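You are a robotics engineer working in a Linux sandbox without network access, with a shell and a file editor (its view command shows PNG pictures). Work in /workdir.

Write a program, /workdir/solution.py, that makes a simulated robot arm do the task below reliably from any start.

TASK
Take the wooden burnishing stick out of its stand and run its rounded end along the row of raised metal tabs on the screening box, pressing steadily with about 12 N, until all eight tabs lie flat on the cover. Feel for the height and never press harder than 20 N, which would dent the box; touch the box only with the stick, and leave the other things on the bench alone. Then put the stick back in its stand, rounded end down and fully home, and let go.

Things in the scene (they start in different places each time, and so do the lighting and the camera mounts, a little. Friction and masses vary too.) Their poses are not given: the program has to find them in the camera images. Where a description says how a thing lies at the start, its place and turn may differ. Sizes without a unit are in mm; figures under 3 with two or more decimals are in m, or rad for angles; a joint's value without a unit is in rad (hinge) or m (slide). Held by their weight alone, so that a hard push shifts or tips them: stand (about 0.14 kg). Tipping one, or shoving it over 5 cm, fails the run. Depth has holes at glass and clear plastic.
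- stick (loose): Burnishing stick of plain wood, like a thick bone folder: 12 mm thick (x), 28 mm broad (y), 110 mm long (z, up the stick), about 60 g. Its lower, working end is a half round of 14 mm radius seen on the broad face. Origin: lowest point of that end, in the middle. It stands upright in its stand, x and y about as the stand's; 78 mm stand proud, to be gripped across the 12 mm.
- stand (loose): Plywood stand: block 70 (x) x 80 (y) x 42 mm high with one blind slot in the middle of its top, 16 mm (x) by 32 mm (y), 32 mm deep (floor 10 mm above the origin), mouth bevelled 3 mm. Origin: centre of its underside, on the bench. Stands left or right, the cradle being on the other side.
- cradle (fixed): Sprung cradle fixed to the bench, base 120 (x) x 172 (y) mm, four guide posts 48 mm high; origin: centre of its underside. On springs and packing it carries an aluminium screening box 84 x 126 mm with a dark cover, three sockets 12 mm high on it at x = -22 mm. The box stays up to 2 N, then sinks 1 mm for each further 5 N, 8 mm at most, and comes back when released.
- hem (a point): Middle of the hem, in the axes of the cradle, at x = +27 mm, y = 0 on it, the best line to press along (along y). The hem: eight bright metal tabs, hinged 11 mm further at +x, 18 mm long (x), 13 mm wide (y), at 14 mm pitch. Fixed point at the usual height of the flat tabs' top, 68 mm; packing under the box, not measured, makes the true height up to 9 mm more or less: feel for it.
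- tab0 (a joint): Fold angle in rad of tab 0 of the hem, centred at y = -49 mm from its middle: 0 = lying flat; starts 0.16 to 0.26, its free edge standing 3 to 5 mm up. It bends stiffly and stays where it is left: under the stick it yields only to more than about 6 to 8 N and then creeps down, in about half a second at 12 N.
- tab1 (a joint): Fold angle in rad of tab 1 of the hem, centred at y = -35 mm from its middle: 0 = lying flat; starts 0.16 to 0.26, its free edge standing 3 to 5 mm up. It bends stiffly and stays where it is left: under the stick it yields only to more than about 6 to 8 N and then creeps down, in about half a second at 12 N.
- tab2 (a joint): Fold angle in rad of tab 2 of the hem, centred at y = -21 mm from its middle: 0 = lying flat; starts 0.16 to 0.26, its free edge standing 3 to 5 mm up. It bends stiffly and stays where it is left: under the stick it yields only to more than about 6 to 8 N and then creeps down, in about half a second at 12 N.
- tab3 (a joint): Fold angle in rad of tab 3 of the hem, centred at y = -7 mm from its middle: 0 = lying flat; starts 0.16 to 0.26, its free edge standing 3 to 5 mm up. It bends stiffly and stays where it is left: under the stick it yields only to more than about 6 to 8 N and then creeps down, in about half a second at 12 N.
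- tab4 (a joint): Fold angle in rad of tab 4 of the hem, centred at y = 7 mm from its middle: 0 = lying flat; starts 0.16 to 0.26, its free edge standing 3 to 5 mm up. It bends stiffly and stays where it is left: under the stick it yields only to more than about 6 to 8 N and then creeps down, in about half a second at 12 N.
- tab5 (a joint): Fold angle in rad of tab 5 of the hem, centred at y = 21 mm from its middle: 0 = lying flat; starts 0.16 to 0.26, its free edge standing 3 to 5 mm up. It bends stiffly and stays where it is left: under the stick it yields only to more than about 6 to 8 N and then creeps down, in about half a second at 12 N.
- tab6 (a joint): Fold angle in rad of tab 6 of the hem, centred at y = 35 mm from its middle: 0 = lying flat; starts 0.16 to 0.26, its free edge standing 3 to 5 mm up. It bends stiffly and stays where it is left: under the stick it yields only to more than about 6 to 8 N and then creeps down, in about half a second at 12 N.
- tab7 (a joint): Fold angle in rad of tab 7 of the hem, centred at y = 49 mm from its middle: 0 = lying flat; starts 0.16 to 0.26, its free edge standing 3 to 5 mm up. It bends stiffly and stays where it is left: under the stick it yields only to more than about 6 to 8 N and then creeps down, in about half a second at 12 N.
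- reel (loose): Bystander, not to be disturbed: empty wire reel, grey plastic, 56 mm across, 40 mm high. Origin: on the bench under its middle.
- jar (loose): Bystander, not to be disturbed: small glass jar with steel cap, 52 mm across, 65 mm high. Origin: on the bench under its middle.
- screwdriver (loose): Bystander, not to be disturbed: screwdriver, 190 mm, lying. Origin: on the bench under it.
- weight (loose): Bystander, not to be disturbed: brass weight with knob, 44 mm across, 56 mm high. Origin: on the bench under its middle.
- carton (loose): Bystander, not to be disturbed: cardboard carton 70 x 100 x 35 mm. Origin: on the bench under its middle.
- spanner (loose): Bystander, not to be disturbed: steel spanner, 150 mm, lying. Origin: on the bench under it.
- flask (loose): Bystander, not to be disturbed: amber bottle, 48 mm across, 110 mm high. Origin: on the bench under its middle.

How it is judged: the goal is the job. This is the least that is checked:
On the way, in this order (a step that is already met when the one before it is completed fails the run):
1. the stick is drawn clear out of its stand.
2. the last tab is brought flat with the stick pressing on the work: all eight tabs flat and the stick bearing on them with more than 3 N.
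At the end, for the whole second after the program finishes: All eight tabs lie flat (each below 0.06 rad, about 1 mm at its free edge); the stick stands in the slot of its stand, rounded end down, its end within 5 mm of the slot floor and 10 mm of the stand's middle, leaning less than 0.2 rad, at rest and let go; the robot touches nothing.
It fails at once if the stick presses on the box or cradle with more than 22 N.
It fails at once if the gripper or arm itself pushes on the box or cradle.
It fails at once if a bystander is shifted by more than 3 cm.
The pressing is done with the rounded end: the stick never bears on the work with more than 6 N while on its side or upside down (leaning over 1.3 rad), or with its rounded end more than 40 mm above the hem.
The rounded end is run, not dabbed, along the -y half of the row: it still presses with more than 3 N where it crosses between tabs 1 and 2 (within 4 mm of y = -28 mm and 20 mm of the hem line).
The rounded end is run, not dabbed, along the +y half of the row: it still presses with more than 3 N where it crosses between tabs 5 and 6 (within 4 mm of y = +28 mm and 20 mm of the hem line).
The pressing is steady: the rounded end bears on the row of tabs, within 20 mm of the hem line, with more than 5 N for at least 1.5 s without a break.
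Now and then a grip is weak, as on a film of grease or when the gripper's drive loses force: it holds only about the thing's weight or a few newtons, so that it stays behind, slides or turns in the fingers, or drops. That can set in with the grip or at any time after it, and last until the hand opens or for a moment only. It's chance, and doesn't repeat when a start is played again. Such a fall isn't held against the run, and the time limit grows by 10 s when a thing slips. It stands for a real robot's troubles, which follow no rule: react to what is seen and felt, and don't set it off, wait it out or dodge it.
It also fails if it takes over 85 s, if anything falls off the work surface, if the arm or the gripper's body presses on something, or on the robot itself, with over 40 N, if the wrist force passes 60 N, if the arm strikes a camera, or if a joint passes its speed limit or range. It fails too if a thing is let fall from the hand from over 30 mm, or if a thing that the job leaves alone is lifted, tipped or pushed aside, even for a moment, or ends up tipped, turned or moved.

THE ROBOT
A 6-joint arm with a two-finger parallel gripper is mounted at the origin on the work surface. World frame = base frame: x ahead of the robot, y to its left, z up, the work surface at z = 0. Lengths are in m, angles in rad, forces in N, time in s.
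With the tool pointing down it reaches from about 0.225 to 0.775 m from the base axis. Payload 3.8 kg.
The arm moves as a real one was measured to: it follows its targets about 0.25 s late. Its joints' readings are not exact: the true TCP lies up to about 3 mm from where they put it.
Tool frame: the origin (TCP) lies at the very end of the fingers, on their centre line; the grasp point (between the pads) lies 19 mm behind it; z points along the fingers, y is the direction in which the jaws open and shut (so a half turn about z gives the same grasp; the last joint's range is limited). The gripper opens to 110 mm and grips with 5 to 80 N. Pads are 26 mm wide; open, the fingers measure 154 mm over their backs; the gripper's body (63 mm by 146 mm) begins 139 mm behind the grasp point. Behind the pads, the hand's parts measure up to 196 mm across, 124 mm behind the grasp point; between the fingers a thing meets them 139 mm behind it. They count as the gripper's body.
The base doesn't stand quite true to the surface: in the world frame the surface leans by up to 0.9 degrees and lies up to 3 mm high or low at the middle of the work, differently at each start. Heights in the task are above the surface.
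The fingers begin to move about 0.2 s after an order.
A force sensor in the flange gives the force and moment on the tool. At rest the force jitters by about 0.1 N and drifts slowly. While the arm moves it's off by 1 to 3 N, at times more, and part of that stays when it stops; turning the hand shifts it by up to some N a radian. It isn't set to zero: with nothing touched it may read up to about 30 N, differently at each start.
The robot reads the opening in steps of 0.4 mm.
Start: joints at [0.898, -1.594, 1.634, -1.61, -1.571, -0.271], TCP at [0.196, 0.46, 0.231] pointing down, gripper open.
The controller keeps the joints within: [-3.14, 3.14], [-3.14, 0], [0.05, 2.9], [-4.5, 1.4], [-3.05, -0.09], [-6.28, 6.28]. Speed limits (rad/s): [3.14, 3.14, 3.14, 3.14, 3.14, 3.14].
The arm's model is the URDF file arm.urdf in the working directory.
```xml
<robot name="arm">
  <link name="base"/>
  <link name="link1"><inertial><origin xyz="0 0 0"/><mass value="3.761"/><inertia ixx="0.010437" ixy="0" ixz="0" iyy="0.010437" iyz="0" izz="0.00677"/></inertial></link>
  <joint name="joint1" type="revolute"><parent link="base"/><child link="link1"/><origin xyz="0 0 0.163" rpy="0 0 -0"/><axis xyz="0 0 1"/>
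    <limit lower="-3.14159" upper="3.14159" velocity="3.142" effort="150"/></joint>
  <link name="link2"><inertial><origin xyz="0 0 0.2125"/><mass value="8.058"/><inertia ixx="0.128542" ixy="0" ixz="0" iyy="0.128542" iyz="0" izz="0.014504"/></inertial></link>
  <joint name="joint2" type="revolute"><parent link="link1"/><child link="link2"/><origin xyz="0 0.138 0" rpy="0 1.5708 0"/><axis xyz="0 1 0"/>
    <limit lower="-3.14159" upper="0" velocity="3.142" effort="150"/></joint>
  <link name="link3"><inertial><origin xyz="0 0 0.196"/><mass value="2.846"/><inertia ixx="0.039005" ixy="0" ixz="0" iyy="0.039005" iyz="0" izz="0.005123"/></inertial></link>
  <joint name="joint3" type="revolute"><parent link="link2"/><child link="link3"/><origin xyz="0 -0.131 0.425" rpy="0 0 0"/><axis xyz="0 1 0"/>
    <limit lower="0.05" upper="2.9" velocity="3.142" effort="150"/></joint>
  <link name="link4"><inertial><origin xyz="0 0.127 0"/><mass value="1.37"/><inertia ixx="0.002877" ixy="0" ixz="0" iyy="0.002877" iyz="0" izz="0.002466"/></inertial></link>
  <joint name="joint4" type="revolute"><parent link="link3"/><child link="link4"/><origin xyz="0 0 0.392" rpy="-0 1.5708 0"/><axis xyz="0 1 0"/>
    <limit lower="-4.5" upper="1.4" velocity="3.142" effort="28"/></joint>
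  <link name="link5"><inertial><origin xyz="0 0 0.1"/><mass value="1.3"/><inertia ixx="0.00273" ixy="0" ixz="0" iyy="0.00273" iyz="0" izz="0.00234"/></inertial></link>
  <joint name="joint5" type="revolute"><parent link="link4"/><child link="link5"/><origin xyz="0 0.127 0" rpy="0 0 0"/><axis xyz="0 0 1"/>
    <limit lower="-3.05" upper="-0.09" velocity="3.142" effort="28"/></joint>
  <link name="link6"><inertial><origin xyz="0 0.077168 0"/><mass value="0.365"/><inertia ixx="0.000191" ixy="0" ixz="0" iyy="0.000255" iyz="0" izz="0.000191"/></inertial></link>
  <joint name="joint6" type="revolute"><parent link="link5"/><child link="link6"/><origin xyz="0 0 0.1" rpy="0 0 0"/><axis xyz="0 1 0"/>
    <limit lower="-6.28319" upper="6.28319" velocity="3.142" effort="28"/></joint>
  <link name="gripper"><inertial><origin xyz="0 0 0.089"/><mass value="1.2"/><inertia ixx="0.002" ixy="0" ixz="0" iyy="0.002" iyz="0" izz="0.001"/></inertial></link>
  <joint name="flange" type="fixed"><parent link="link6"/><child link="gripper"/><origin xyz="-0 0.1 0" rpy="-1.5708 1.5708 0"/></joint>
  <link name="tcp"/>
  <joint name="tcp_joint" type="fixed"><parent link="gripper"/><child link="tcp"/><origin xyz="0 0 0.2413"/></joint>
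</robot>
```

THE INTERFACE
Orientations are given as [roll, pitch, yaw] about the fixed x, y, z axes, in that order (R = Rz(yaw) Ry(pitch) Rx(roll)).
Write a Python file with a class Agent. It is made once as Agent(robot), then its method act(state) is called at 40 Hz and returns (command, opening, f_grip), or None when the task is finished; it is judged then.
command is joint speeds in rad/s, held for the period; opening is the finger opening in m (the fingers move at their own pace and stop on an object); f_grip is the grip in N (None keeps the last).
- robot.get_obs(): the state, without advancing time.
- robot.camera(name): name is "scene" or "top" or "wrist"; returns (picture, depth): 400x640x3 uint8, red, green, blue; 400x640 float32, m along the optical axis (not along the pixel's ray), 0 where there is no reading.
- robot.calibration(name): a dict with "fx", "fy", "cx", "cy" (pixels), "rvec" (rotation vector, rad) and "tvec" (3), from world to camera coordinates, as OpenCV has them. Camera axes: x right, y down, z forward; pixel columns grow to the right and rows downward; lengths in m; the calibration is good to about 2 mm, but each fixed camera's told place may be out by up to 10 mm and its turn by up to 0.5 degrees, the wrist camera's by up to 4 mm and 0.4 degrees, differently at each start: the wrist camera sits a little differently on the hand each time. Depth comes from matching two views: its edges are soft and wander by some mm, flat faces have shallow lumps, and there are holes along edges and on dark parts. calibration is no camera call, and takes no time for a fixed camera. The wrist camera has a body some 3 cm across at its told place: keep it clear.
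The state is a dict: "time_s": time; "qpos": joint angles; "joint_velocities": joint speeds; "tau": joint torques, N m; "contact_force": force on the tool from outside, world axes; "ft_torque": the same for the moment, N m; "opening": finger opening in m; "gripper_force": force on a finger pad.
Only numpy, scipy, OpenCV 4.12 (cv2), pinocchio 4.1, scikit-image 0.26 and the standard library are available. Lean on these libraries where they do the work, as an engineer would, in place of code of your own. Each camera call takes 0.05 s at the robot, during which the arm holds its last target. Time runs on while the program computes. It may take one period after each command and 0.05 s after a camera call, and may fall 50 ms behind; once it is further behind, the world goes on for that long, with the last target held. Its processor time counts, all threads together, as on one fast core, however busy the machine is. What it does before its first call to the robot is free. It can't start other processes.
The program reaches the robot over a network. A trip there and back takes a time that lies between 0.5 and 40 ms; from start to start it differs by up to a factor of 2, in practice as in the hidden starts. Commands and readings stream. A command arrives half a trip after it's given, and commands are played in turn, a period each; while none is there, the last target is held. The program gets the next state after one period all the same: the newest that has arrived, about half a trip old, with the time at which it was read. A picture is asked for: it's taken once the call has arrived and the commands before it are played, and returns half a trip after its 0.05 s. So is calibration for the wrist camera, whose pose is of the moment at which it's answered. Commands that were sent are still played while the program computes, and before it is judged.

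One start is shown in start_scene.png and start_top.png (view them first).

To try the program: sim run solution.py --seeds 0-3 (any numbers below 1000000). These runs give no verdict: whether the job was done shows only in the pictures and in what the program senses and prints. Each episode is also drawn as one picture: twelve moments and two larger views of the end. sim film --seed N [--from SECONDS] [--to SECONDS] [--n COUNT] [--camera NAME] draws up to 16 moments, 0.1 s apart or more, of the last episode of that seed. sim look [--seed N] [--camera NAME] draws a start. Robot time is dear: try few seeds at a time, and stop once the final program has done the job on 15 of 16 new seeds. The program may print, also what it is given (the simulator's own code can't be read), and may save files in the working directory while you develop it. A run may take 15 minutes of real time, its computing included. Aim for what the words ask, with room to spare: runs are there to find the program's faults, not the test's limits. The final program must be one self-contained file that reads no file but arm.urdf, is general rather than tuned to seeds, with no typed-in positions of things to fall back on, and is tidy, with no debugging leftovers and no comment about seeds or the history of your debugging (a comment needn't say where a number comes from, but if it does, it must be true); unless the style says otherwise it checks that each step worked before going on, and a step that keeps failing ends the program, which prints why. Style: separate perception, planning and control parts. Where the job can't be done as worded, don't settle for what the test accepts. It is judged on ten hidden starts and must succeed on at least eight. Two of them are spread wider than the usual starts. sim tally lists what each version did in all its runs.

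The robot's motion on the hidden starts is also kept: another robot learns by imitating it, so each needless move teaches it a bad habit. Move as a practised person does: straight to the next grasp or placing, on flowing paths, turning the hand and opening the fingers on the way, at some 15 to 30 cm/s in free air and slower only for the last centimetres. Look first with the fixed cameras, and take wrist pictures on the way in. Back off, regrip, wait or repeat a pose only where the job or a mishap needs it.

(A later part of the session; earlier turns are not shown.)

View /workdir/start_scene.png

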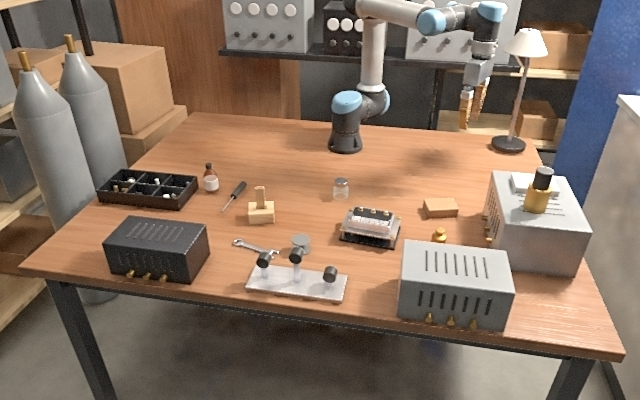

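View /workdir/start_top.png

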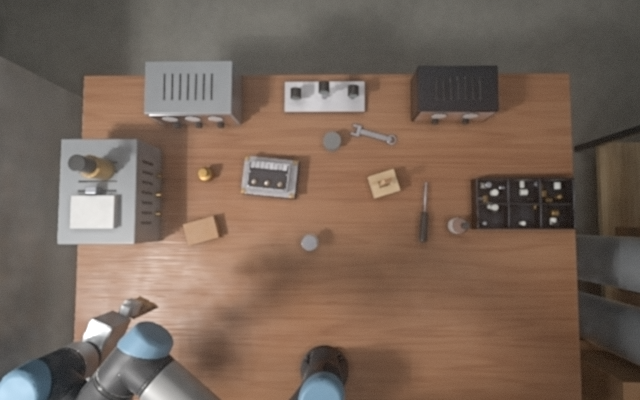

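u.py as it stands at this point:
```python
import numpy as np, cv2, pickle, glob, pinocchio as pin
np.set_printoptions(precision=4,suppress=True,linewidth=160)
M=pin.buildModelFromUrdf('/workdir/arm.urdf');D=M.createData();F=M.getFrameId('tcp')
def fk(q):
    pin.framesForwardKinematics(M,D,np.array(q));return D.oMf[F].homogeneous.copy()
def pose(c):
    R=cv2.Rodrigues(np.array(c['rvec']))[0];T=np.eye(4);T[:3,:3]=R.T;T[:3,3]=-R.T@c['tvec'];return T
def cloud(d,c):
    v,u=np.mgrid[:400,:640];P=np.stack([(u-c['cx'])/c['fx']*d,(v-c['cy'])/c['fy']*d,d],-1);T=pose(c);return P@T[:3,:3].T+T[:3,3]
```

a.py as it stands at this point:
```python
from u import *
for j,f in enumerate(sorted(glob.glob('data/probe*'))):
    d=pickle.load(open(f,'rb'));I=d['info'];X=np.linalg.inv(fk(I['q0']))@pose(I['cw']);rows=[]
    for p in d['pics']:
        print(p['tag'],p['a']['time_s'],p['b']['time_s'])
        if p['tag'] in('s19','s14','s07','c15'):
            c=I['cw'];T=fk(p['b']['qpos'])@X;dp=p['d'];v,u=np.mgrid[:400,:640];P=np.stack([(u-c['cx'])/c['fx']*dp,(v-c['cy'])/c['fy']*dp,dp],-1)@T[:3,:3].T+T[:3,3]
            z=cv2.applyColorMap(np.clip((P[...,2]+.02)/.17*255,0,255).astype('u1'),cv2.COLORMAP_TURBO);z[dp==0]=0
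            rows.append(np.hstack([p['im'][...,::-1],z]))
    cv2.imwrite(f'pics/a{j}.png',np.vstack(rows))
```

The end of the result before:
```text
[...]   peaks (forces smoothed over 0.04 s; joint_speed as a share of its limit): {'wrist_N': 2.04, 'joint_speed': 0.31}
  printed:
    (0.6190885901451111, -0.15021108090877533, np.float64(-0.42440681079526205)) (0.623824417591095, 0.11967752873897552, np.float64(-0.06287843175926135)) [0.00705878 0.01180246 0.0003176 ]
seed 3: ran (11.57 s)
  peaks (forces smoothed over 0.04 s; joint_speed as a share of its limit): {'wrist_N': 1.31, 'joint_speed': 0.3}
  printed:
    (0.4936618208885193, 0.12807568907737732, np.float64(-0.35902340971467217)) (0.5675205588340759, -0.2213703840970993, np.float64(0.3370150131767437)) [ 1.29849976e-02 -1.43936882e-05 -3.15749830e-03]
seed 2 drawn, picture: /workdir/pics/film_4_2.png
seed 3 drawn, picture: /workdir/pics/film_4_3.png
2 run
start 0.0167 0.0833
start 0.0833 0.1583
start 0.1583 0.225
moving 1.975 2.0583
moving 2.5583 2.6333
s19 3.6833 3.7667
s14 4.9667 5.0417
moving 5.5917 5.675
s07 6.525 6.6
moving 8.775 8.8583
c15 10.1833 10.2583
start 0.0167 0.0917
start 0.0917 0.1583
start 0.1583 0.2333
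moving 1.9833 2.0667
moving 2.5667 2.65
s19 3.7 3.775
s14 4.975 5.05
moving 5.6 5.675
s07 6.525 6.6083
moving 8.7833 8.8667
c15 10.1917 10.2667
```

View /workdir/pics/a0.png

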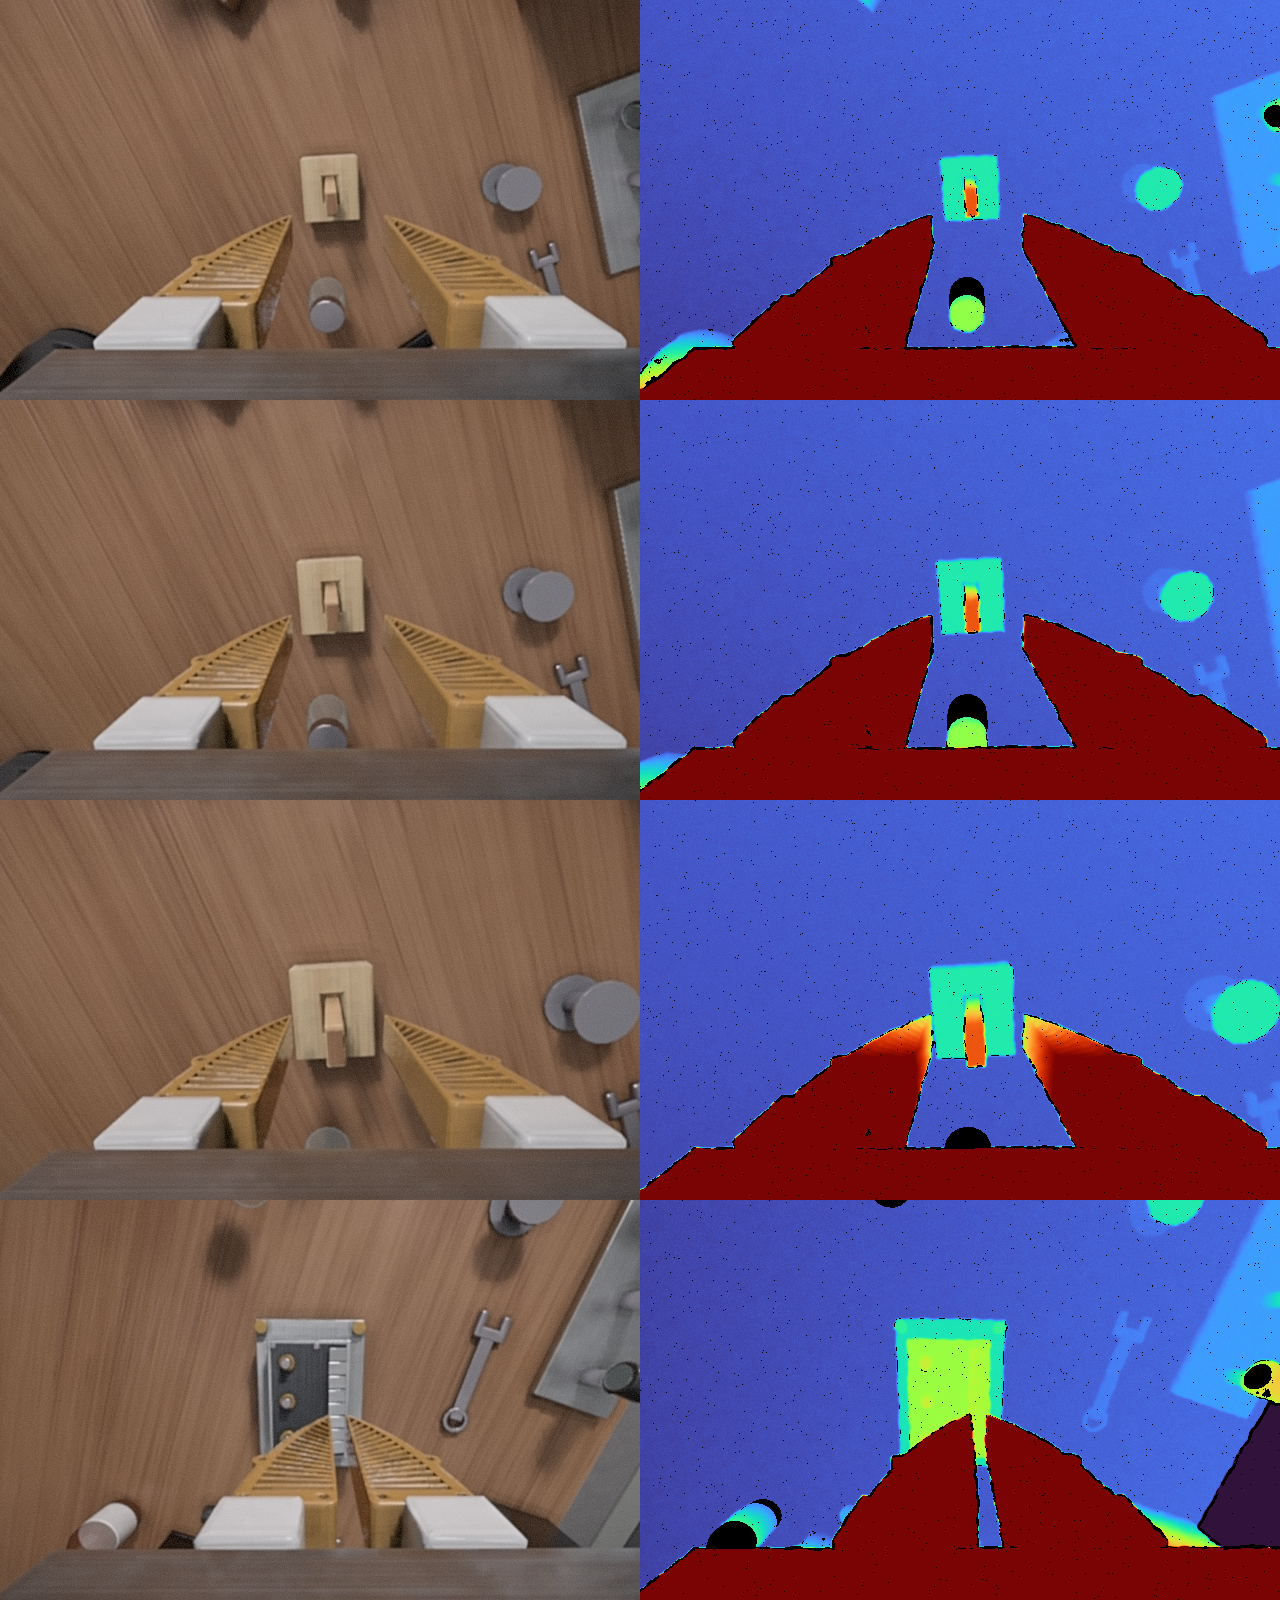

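```bash
cd /workdir; python -c "import matplotlib; print(matplotlib.__version__)"; cat >> u.py <<'E'
def ccloud(dp,c,T):
    v,u=np.mgrid[:400,:640];return np.stack([(u-c['cx'])/c['fx']*dp,(v-c['cy'])/c['fy']*dp,dp],-1)@T[:3,:3].T+T[:3,3]
COL=[(0,0,220),(0,150,0),(220,0,0),(0,160,200),(180,0,180),(90,90,90)]
def plot(series,title='',W=1300,H=240,dots=False):
    im=np.full((H,W,3),255,'u1');xs=np.concatenate([s[0] for s in series]);ys=np.concatenate([s[1] for s in series])
    x0,x1,y0,y1=np.nanmin(xs),np.nanmax(xs),np.nanmin(ys),np.nanmax(ys)+1e-9
    f=lambda x,y:np.c_[55+(np.array(x)-x0)/(x1-x0)*(W-65),H-20-(np.array(y)-y0)/(y1-y0)*(H-35)].astype('i4')
    def ticks(a,b,n):
        s=10**np.floor(np.log10((b-a)/n));s*=next(k for k in(1,2,5,10) if (b-a)/(s*k)<=n);return np.arange(np.ceil(a/s)*s,b,s)
    for y in ticks(y0,y1,9):
        p=f([x0,x1],[y,y]);cv2.line(im,tuple(p[0]),tuple(p[1]),(225,)*3);cv2.putText(im,f'{y:.4g}',(2,p[0,1]+4),0,.4,(0,0,0))
    for x in ticks(x0,x1,W//70):
        p=f([x,x],[y0,y1]);cv2.line(im,tuple(p[0]),tuple(p[1]),(225,)*3);cv2.putText(im,f'{x:.4g}',(p[0,0]-8,H-5),0,.4,(0,0,0))
    for s,c in zip(series,COL*9):
        p=f(*s)
        if dots: im[p[:,1],p[:,0]]=c
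        else: cv2.polylines(im,[p],False,c,1,cv2.LINE_AA)
    cv2.putText(im,title,(70,12),0,.45,(0,0,0));return im
E
cat > a.py <<'E'
from u import *
from scipy.optimize import least_squares
from scipy.signal import lfilter
rows=[]
for j,f in enumerate(sorted(glob.glob('data/probe*'))):
    d=pickle.load(open(f,'rb'));I=d['info'];X=np.linalg.inv(fk(I['q0']))@pose(I['cw'])
    t=np.array([s['time_s'] for s,q in d['log']]);Q=np.array([s['qpos'] for s,q in d['log']]);C=np.array([q for s,q in d['log']]);Fo=np.array([s['contact_force'] for s,q in d['log']])
    print(np.diff(t)[65:80])
    tt=np.arange(0,t[-1],.002)
    def mod(x):
        c=np.array([np.interp(tt-x[0],np.c_[t,t+.0165].ravel(),np.c_[np.r_[C[0,k],C[:-1,k]],C[:,k]].ravel())-C[0,k] for k in range(6)])
        for tau in x[1:]:
            a=np.exp(-.002/abs(tau));c=lfilter([1-a],[1,-a],c)
        return (np.array([np.interp(t,tt,ck) for ck in c]).T+C[0]-Q).ravel()
    r=least_squares(mod,[.1,.1,.03]);print(r.x,r.fun.std(),(Q-C)[-1]*1000)
    P=np.array([fk(q)[:3,3] for q in Q]);PC=np.array([fk(q)[:3,3] for q in C])
    rows+=[plot([(t,(Fo-Fo[0])[:,k]) for k in range(3)],'F')]
    if j==0:rows+=[plot([(t,P[:,2]),(t,PC[:,2])],'z')]
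    for p in d['pics']:
        if p['tag']=='start' and p['n']=='wrist':
            W=ccloud(p['d'],I['cw'],X)[p['d']>0]*1000;W=W[(W[:,2]<20)&(W[:,2]>-110)&(abs(W[:,0])<40)&(abs(W[:,1])<100)]
            rows.append(np.hstack([plot([(W[:,1],W[:,2])],'y z',800,350,True),plot([(W[:,0],W[:,2])],'x z',500,350,True)]))
        if p['tag']=='c15':
            W=ccloud(p['d'],I['cw'],fk(p['b']['qpos'])@X);s=np.s_[110:230,245:375];z=W[s][...,2];m=np.median(z[40:80,50:80])
            z=cv2.applyColorMap(np.clip((z-m+.005)/.015*255,0,255).astype('u1'),cv2.COLORMAP_TURBO)
            cv2.imwrite(f'pics/b{j}.png',cv2.resize(np.hstack([p['im'][s][...,::-1],z]),None,fx=5,fy=5,interpolation=cv2.INTER_CUBIC))
cv2.imwrite('pics/a.png',np.vstack(rows));cv2.imwrite('pics/b.png',np.vstack([cv2.imread(f'pics/b{j}.png') for j in(0,1)]))
E
python a.py
```

View /workdir/pics/a.png

View /workdir/pics/b.png

```text
[0.025  0.025  0.025  0.025  0.025  0.1083 0.025  0.025  0.025  0.025  0.025  0.025  0.025  0.025  0.025 ]
[ 0.0755  0.1382 -0.0604] 0.000404431819004627 [ 0.121  -0.1621  0.2054 -0.0372 -0.0065  0.368 ]
[0.025  0.025  0.025  0.025  0.025  0.1084 0.025  0.025  0.025  0.025  0.025  0.025  0.025  0.025  0.025 ]
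[ 0.0723  0.1317 -0.0698] 0.0004361606172620929 [-0.1308 -0.0652  0.0712 -0.0106 -0.0035 -0.0212]
Traceback (most recent call last):
  File "<string>", line 1, in <module>
    import matplotlib; print(matplotlib.__version__)
    ^^^^^^^^^^^^^^^^^
ModuleNotFoundError: No module named 'matplotlib'
```

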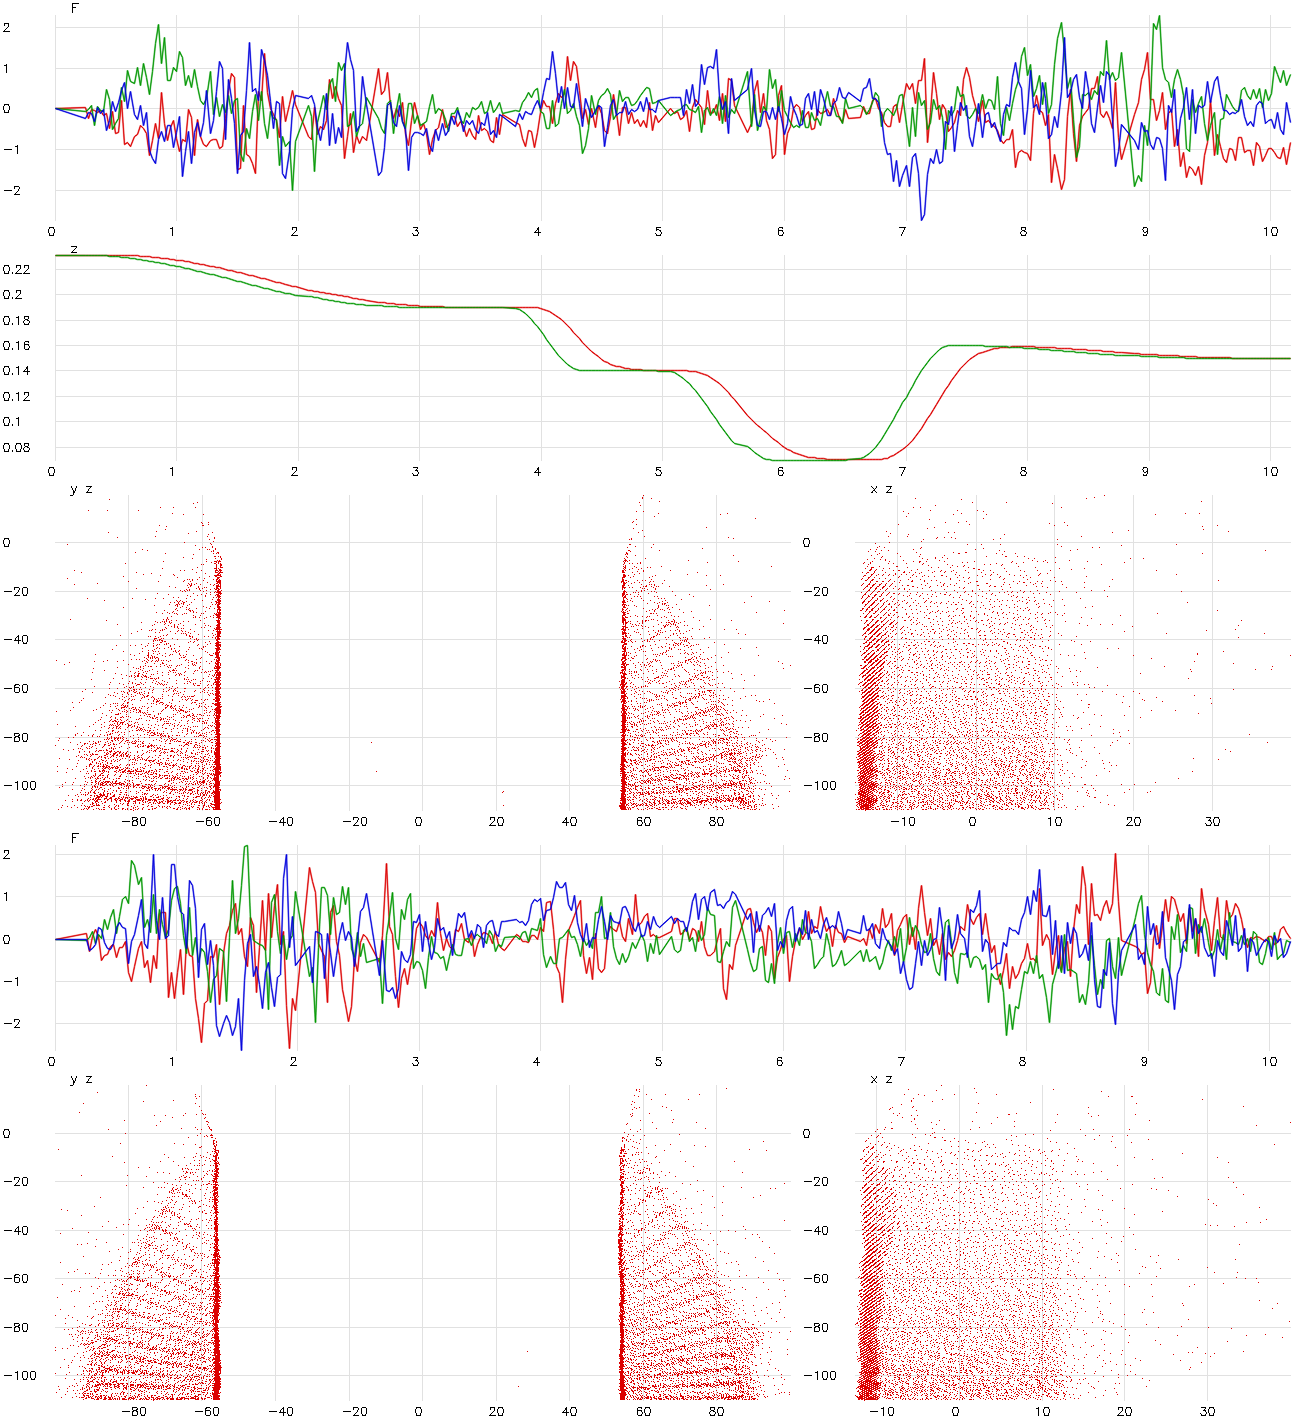

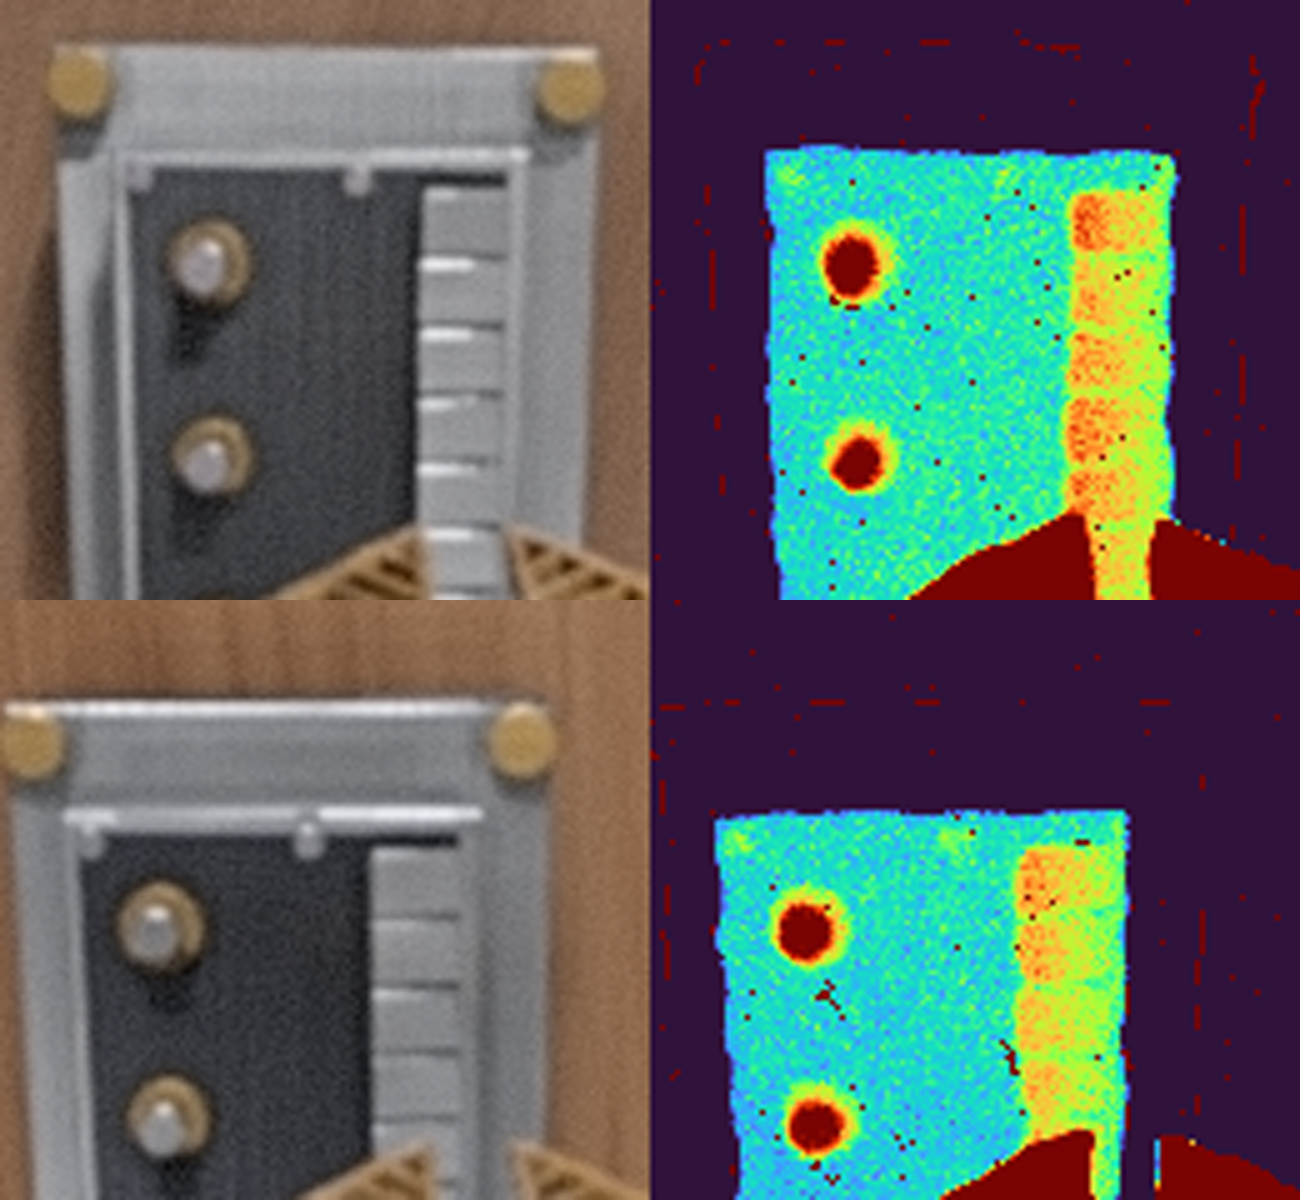

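```bash
cd /workdir; mkdir -p src; cat > src/1_head.py <<'E'
"""Burnish the hem of a screening box with a wooden stick, then put the stick back.

Perception turns pictures into poses, planning turns poses into hand poses, control
turns those into joint speeds, and Job puts the steps in order and checks each one.
Poses are 4x4 matrices in the world frame unless named otherwise; units are SI.
"""
from collections import Counter, deque
from dataclasses import dataclass
from itertools import product

import cv2
import numpy as np
import pinocchio as pin
from numpy.linalg import inv, norm
from scipy import ndimage
from scipy.optimize import least_squares
from scipy.special import expit

cv2.setNumThreads(1)

PERIOD = 0.025

STICK_THICK, STICK_RADIUS, STICK_LENGTH = 0.012, 0.014, 0.110
STAND_SIZE, STAND_HEIGHT, SLOT_DEPTH = (0.070, 0.080), 0.042, 0.032
STICK_PROUD = STICK_LENGTH - SLOT_DEPTH
BOX_SIZE = (0.084, 0.126)
HEM_X = 0.027
TAB_PITCH = 0.014
TAB_Y = (np.arange(8) - 3.5) * TAB_PITCH
TAB_THICK = 0.0015              # top of a flat tab above the cover
PAD_HALF_WIDTH, PAD_BEHIND_TCP = 0.013, 0.019


class Failure(Exception):
    """The job cannot go on."""


def frame(position=(0, 0, 0), turn=(0, 0, 0)):
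    """Pose from a position and a rotation vector."""
    return pin.SE3(pin.exp3(np.array(turn, float)), np.array(position, float)).homogeneous


def transform(pose, points):
    return np.asarray(points) @ pose[:3, :3].T + pose[:3, 3]


def raised(pose, height):
    return frame((0, 0, height)) @ pose


def difference(start, end):
    """Shift and rotation vector that lead from one pose to another."""
    return end[:3, 3] - start[:3, 3], pin.log3(end[:3, :3] @ start[:3, :3].T)


def displaced(pose, shift, turn):
    result = frame(turn=turn) @ pose
    result[:3, 3] = pose[:3, 3] + shift
    return result


def close_to(first, second, distance, angle):
    shift, turn = difference(first, second)
    return norm(shift) < distance and norm(turn) < angle


def lattice(xs, ys, zs=(0.0,)):
    return np.stack(np.meshgrid(xs, ys, zs, indexing="ij"), -1).reshape(-1, 3)


HALF_TURN = frame(turn=(0, 0, np.pi))
QUARTER_TURN = frame(turn=(0, 0, np.pi / 2))


E
cat > src/2_perc.py <<'E'
# ---------------------------------------------------------------------------- perception
# The frames of the stand and the box lie in the middle of their top faces.

def camera_pose(calibration):
    return inv(frame(np.ravel(calibration["tvec"]), np.ravel(calibration["rvec"])))


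class View:
    """A picture with depth. A wrist view also knows the hand's pose and opening."""

    def __init__(self, picture, depth, calibration, pose, hand=None, opening=None):
        self.picture, self.depth, self.pose = picture, depth, pose
        self.hand, self.opening = hand, opening
        self.focal = np.array([calibration["fx"], calibration["fy"]])
        self.centre = np.array([calibration["cx"], calibration["cy"]])

    def points(self, step=1, max_jump=0.012):
        """The points seen, less those smeared across a jump in depth."""
        jump = cv2.morphologyEx(self.depth, cv2.MORPH_GRADIENT, np.ones((3, 3), np.uint8))
        valid = (self.depth > 0) & (jump < max_jump)
        rows, cols = (step * index for index in np.nonzero(valid[::step, ::step]))
        rays = np.c_[(np.c_[cols, rows] - self.centre) / self.focal, np.ones(len(rows))]
        return transform(self.pose, rays * self.depth[rows, cols, None])

    def _sample(self, image, points):
        local = transform(inv(self.pose), points)
        pixels = local[:, :2] / local[:, 2:] * self.focal + self.centre
        return ndimage.map_coordinates(image, pixels.T[::-1], order=0), local[:, 2]

    def relief(self, points):
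        """Height above each point of the surface seen in its direction; NaN if unseen."""
        seen, expected = self._sample(self.depth, points)
        relief = (1 - seen / expected) * (self.pose[2, 3] - points[:, 2])
        return np.where(seen > 0, relief, np.nan)

    def level(self, points, reach):
        """Median relief of a patch; NaN if little of it is seen within reach."""
        relief = self.relief(points)
        near = relief[np.abs(relief) < reach]
        return np.median(near) if len(near) >= 12 else np.nan

    def brightness(self, points):
        return np.median(self._sample(self.picture[..., 1], points)[0])


def mount_correction(view):
    """Shift of the wrist camera, in the hand, that puts the fingers where they are."""
    x, y, z = transform(inv(view.hand), view.points()).T
    outward = np.abs(y) - view.opening / 2
    finger = (z > -0.07) & (z < -0.015) & (np.abs(x) < 0.025) & (np.abs(outward) < 0.035)
    pad = finger & (np.abs(x) < 0.006)
    middle = (np.median(y[pad & (y > 0)]) + np.median(y[pad & (y < 0)])) / 2
    flank = finger & (np.abs(y - middle) - view.opening / 2 > 0.003)
    return frame((-PAD_HALF_WIDTH - np.percentile(x[flank], 30), -middle, 0))


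def bench_plane(points):
    """Coefficients (a, b, c) of the dominant level plane z = a x + b y + c."""
    points = points[::1 + len(points) // 3000]
    design = np.c_[points[:, :2], np.ones(len(points))]
    plane = np.array([0, 0, np.median(points[np.abs(points[:, 2]) < 0.035, 2])])
    for tolerance in (0.015, 0.008, 0.004):
        near = np.abs(design @ plane - points[:, 2]) < tolerance
        plane = np.linalg.lstsq(design[near], points[near, 2], rcond=None)[0]
    return plane


class HeightMap:
    """The highest point seen in each cell of a grid over the arm's reach."""

    LOW, HIGH = np.array([0.1, -0.7]), np.array([0.95, 0.7])

    def __init__(self, points, cell):
        self.cell, self.origin = cell, self.LOW.copy()
        self.grid = np.zeros(np.ceil((self.HIGH - self.LOW) / cell).astype(int) + 1, np.float32)
        points = points[np.all((points[:, :2] > self.LOW) & (points[:, :2] < self.HIGH), 1)]
        self.plane = bench_plane(points)
        np.maximum.at(self.grid, self.index(points), self.height(points).astype(np.float32))

    def index(self, points):
        index = np.rint((points[:, :2] - self.origin) / self.cell).astype(int)
        return tuple(np.clip(index, 0, np.array(self.grid.shape) - 1).T)

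    def height(self, points):
        return points[:, 2] - points[:, :2] @ self.plane[:2] - self.plane[2]

    def disc(self, radius):
        size = 2 * round(radius / self.cell) + 1
        return cv2.getStructuringElement(cv2.MORPH_ELLIPSE, (size, size))

    def blocks(self, low, high, size):
        """Rough frames of the flat things of about this size within a range of heights."""
        mask = cv2.morphologyEx(np.uint8(self.grid > low), cv2.MORPH_CLOSE, self.disc(0.004))
        mask = np.uint8(ndimage.binary_fill_holes(mask))
        labels, count = ndimage.label(cv2.morphologyEx(mask, cv2.MORPH_OPEN, self.disc(0.008)))
        for label in range(1, count + 1):
            cells = labels == label
            centre, sides, degrees = cv2.minAreaRect(
                np.float32(np.argwhere(cells) * self.cell + self.origin))
            top = np.median(self.grid[cells])
            if top < high and np.abs(np.sort(sides) - size).max() < 0.06:
                yaw = np.radians(degrees + 90 * (sides[0] > sides[1]))
                yield frame((*centre, top + self.plane @ (*centre, 1)), (0, 0, yaw))


def fit_top_face(view, guess, size, drop=0.006, yaw_stiffness=5.0):
    """Fit a level rectangle to the outline of a top face, which may be partly hidden.

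    Returns its frame and the misfit: the wrongly covered share of the face.
    """
    half = np.array(size) / 2
    cells = lattice(*(np.arange(-h - 0.024, h + 0.024, 0.0015) for h in half))
    inner = cells[np.all(np.abs(cells[:, :2]) < half, 1)]
    level = view.level(transform(guess, inner), 0.014)
    if np.isnan(level):
        return guess, np.inf
    guess = raised(guess, level)
    relief = view.relief(transform(raised(guess, -drop / 2), cells))
    known = relief < 0.018
    cells, filled = cells[known, :2], relief[known] > -drop / 2
    if filled.sum() < 150:
        return guess, np.inf

    def inset(p, cells):
        (x, y), cos, sin = (cells - p[:2]).T, np.cos(p[2]), np.sin(p[2])
        return p[3] + np.minimum(half[0] - np.abs(cos * x + sin * y),
                                 half[1] - np.abs(cos * y - sin * x))

    def residual(p, near, softness):
        return np.r_[expit(inset(p, cells[near]) / softness) - filled[near],
                     p * (20, 20, yaw_stiffness, 500)]

    p = np.zeros(4)             # x, y, yaw, and how far the outline is swollen
    for band, softness in ((0.024, 0.003), (0.006, 0.001)):
        near = np.flatnonzero(np.abs(inset(p, cells)) < band)
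        p = least_squares(residual, p, args=(near[::1 + len(near) // 2500], softness),
                          method="lm", x_scale=(1, 1, 20, 1), ftol=1e-4, max_nfev=80).x
    misfit = np.sum((inset(p, cells) > 0) != filled) / filled.sum()
    return guess @ frame((p[0], p[1], 0), (0, 0, p[2])), misfit
E
cat > a.py <<'E'
from u import *
import time
exec(open('src/1_head.py').read()+open('src/2_perc.py').read())
def sh(T):return np.r_[T[:3,3]*1000,(np.degrees(np.arctan2(T[1,0],T[0,0]))+90)%180-90].round(1)
for j,f in enumerate(sorted(glob.glob('data/probe*'))):
    d=pickle.load(open(f,'rb'));I=d['info'];X=np.linalg.inv(fk(I['q0']))@pose(I['cw'])
    print([(round(s['time_s'],2),round(s['opening']*1000)) for s,q in d['log'][:60:4]])
    p=d['pics'][2];top=View(p['im'],p['d'],I['ct'],camera_pose(I['ct']));t=time.time();H=HeightMap(top.points(max_jump=9),.004)
    for g in H.blocks(.028,.05,STAND_SIZE):
        for G in(g,g@QUARTER_TURN):
            r=fit_top_face(top,G,STAND_SIZE,.012);print('stand',sh(G),sh(r[0]),r[1])
            if norm(G[:2,3]-I['sd'][:2])<.02 and G is g:S=r[0]
    for g in H.blocks(.05,.085,BOX_SIZE):
        r=fit_top_face(top,g,BOX_SIZE,.010);print('box',sh(g),sh(r[0]),r[1])
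        if norm(g[:2,3]-I['cr'][:2])<.02:B=r[0]
    print(time.time()-t)
    def wv(p,dl=0):
        h=fk(p['b']['qpos']-dl*p['b']['joint_velocities']);return View(p['im'],p['d'],I['cw'],h@X,h,p['b']['opening'])
    for p in d['pics']:
        if p['n']=='wrist' and p['b']['opening']>.06:print(mount_correction(wv(p))[:3,3]*1000)
    X=mount_correction(wv(d['pics'][0]))@X
    for i,p in enumerate(d['pics'][3:]):
        for dl in((0,.025,.05) if p['tag']=='moving' else (0,)):
            t=time.time();r=fit_top_face(wv(p,dl),*((S,STAND_SIZE) if i<6 else (B,BOX_SIZE)));print(p['tag'],dl,sh(r[0]),round(r[1],3),round(time.time()-t,3))
    v=wv(d['pics'][0]);t=time.time();W=transform(inv(v.hand),v.points())*1000;print(time.time()-t);W=W[W[:,2]<20]
    cv2.imwrite(f'pics/b{j}.png',np.hstack([plot([(W[:,1],W[:,2])],'y z',800,600,True),plot([(W[:,0],W[:,2])],'x z',500,600,True)]))
cv2.imwrite('pics/b.png',np.vstack([cv2.imread(f'pics/b{j}.png') for j in(0,1)]))
E
OMP_NUM_THREADS=1 python a.py
```

View /workdir/pics/b.png

```text
[(0.0, 110), (0.33, 110), (0.42, 110), (0.53, 94), (0.62, 73), (0.72, 70), (0.82, 70), (0.93, 70), (1.02, 70), (1.12, 70), (1.23, 70), (1.32, 70), (1.43, 70), (1.52, 70), (1.62, 70)]
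stand [462.1 430.5  36.6  31. ] [461.6 432.6  36.2  35.3] 0.21256038647342995
stand [462.1 430.5  36.6 -59. ] [461.6 431.   36.2 -78.6] 0.35544871794871796
stand [494.  128.   46.  -18.4] [494.4 127.6  45.  -18.9] 0.10569105691056911
stand [494.  128.   46.   71.6] [494.7 127.8  45.4  60. ] 0.3225971370143149
stand [ 544.  -677.6   38.6  -84.3] [ 533.5 -680.8   34.4  -52.2] 0.6622657580919932
stand [ 544.  -677.6   38.6    5.7] [ 529.6 -677.7   34.4   47. ] 0.6797922977066205
stand [598.4 362.8  46.4 -26.6] [598.3 363.4  45.4 -24.5] 0.24229979466119098
stand [598.4 362.8  46.4  63.4] [598.8 363.   45.5  28. ] 0.3060796645702306
stand [712.   44.   44.4   0. ] [714.4  45.4  43.5  22.9] 0.19175257731958764
stand [712.   44.   44.4  90. ] [714.3  45.4  43.6  77. ] 0.20768431983385255
box [ 566.4 -221.2   71.6   18.4] [ 566.8 -220.4   71.2   19.4] 0.05368098159509203
0.20920801162719727
[0.7416 0.4256 0.    ]
[0.749 0.503 0.   ]
[0.791  0.3067 0.    ]
[0.7834 0.5989 0.    ]
[0.8688 0.5941 0.    ]
[0.8077 0.4446 0.    ]
[ 0.7306 14.4483  0.    ]
moving 0 [503.1 125.5  37.8 -17.8] 0.03 0.006
moving 0.025 [498.5 130.1  38.4 -18. ] 0.025 0.008
moving 0.05 [494.7 134.8  38.9 -18. ] 0.027 0.007
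moving 0 [499.  130.2  38.5 -16.6] 0.051 0.007
moving 0.025 [496.4 133.1  38.9 -17. ] 0.058 0.006
moving 0.05 [493.7 135.8  39.3 -16.2] 0.052 0.006
s19 0 [493.  135.   39.5 -17.2] 0.052 0.007
s14 0 [492.8 134.8  39.5 -17. ] 0.043 0.007
moving 0 [493.1 134.7  32.6 -17. ] 0.043 0.007
moving 0.025 [493.1 134.7  35.6 -17. ] 0.044 0.007
moving 0.05 [493.1 134.6  38.6 -17. ] 0.045 0.007
s07 0 [493.  134.8  39.7 -17.3] 0.058 0.006
moving 0 [ 569.4 -229.    64.1   16.4] 0.008 0.005
moving 0.025 [ 567.3 -222.2   64.3   15.7] 0.008 0.004
moving 0.05 [ 565.7 -216.5   64.4   16.7] 0.004 0.004
c15 0 [ 566.  -216.9   64.    18.8] 0.024 0.007
0.014015913009643555
[(0.0, 110), (0.33, 110), (0.43, 110), (0.53, 94), (0.63, 73), (0.73, 70), (0.83, 70), (0.93, 70), (1.03, 70), (1.13, 70), (1.23, 70), (1.33, 70), (1.43, 70), (1.53, 70), (1.63, 70)]
stand [428.3 394.2  43.5  36.9] [428.5 395.3  43.   37. ] 0.26646903820816864
stand [428.3 394.2  43.5 -53.1] [429.3 394.2  43.1 -41. ] 0.42320369149637443
stand [ 524.4 -675.2   30.   -26.6] [ 532.3 -678.9   26.2  -46.7] 0.7139152981849611
stand [ 524.4 -675.2   30.    63.4] [ 526.5 -675.7   26.4   47.2] 0.7002169197396964
stand [ 617.4 -148.6   44.8  -23.2] [ 616.9 -148.5   44.2  -24.2] 0.10105052526263132
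stand [ 617.4 -148.6   44.8   66.8] [ 616.7 -149.5   44.4   60.3] 0.2606516290726817
stand [630.  400.   51.6 -90. ] [630.4 400.   50.1 -89. ] 0.3878504672897196
stand [630.  400.   51.6   0. ] [630.8 400.4  49.8 -17.1] 0.26024096385542167
stand [768.   42.   45.3 -90. ] [767.7  42.2  44.3 -84.6] 0.17995910020449898
stand [768.   42.   45.3   0. ] [768.3  42.1  44.  -46. ] 0.2147995889003083
box [625.1 119.4  75.3  -6. ] [623.4 117.6  75.1  -5.9] 0.05674740484429066
0.1736752986907959
[-1.9992  1.0233  0.    ]
[-2.0253  0.8556  0.    ]
[-2.0303  0.9262  0.    ]
[-1.9264  1.0078  0.    ]
[-2.0122  1.1225  0.    ]
[-2.0747  1.0807  0.    ]
[-1.9301 13.5173  0.    ]
moving 0 [ 616.9 -148.5   35.3  -24.2] inf 0.001
moving 0.025 [ 616.9 -148.5   37.3  -24.2] inf 0.001
moving 0.05 [ 616.9 -148.5   37.5  -24.2] inf 0.001
moving 0 [ 618.6 -165.    37.6  -22.3] 0.04 0.007
moving 0.025 [ 615.  -160.    37.9  -22.4] 0.046 0.008
moving 0.05 [ 611.6 -154.2   38.3  -22. ] 0.041 0.007
s19 0 [ 609.5 -152.8   38.3  -23. ] 0.05 0.007
s14 0 [ 609.2 -152.6   38.1  -23.1] 0.052 0.005
moving 0 [ 608.3 -152.7   32.3  -23.6] 0.039 0.006
moving 0.025 [ 608.3 -152.7   35.3  -23.7] 0.039 0.007
moving 0.05 [ 608.2 -152.7   38.3  -23.7] 0.039 0.007
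s07 0 [ 608.2 -152.6   38.1  -23.2] 0.039 0.006
moving 0 [613.1 127.4  67.4  -2.5] 0.014 0.009
moving 0.025 [613.2 122.7  67.7  -2.9] 0.017 0.009
moving 0.05 [613.3 118.1  67.9  -3.2] 0.017 0.009
c15 0 [613.9 116.3  67.8  -3.6] 0.025 0.008
0.01486515998840332
```

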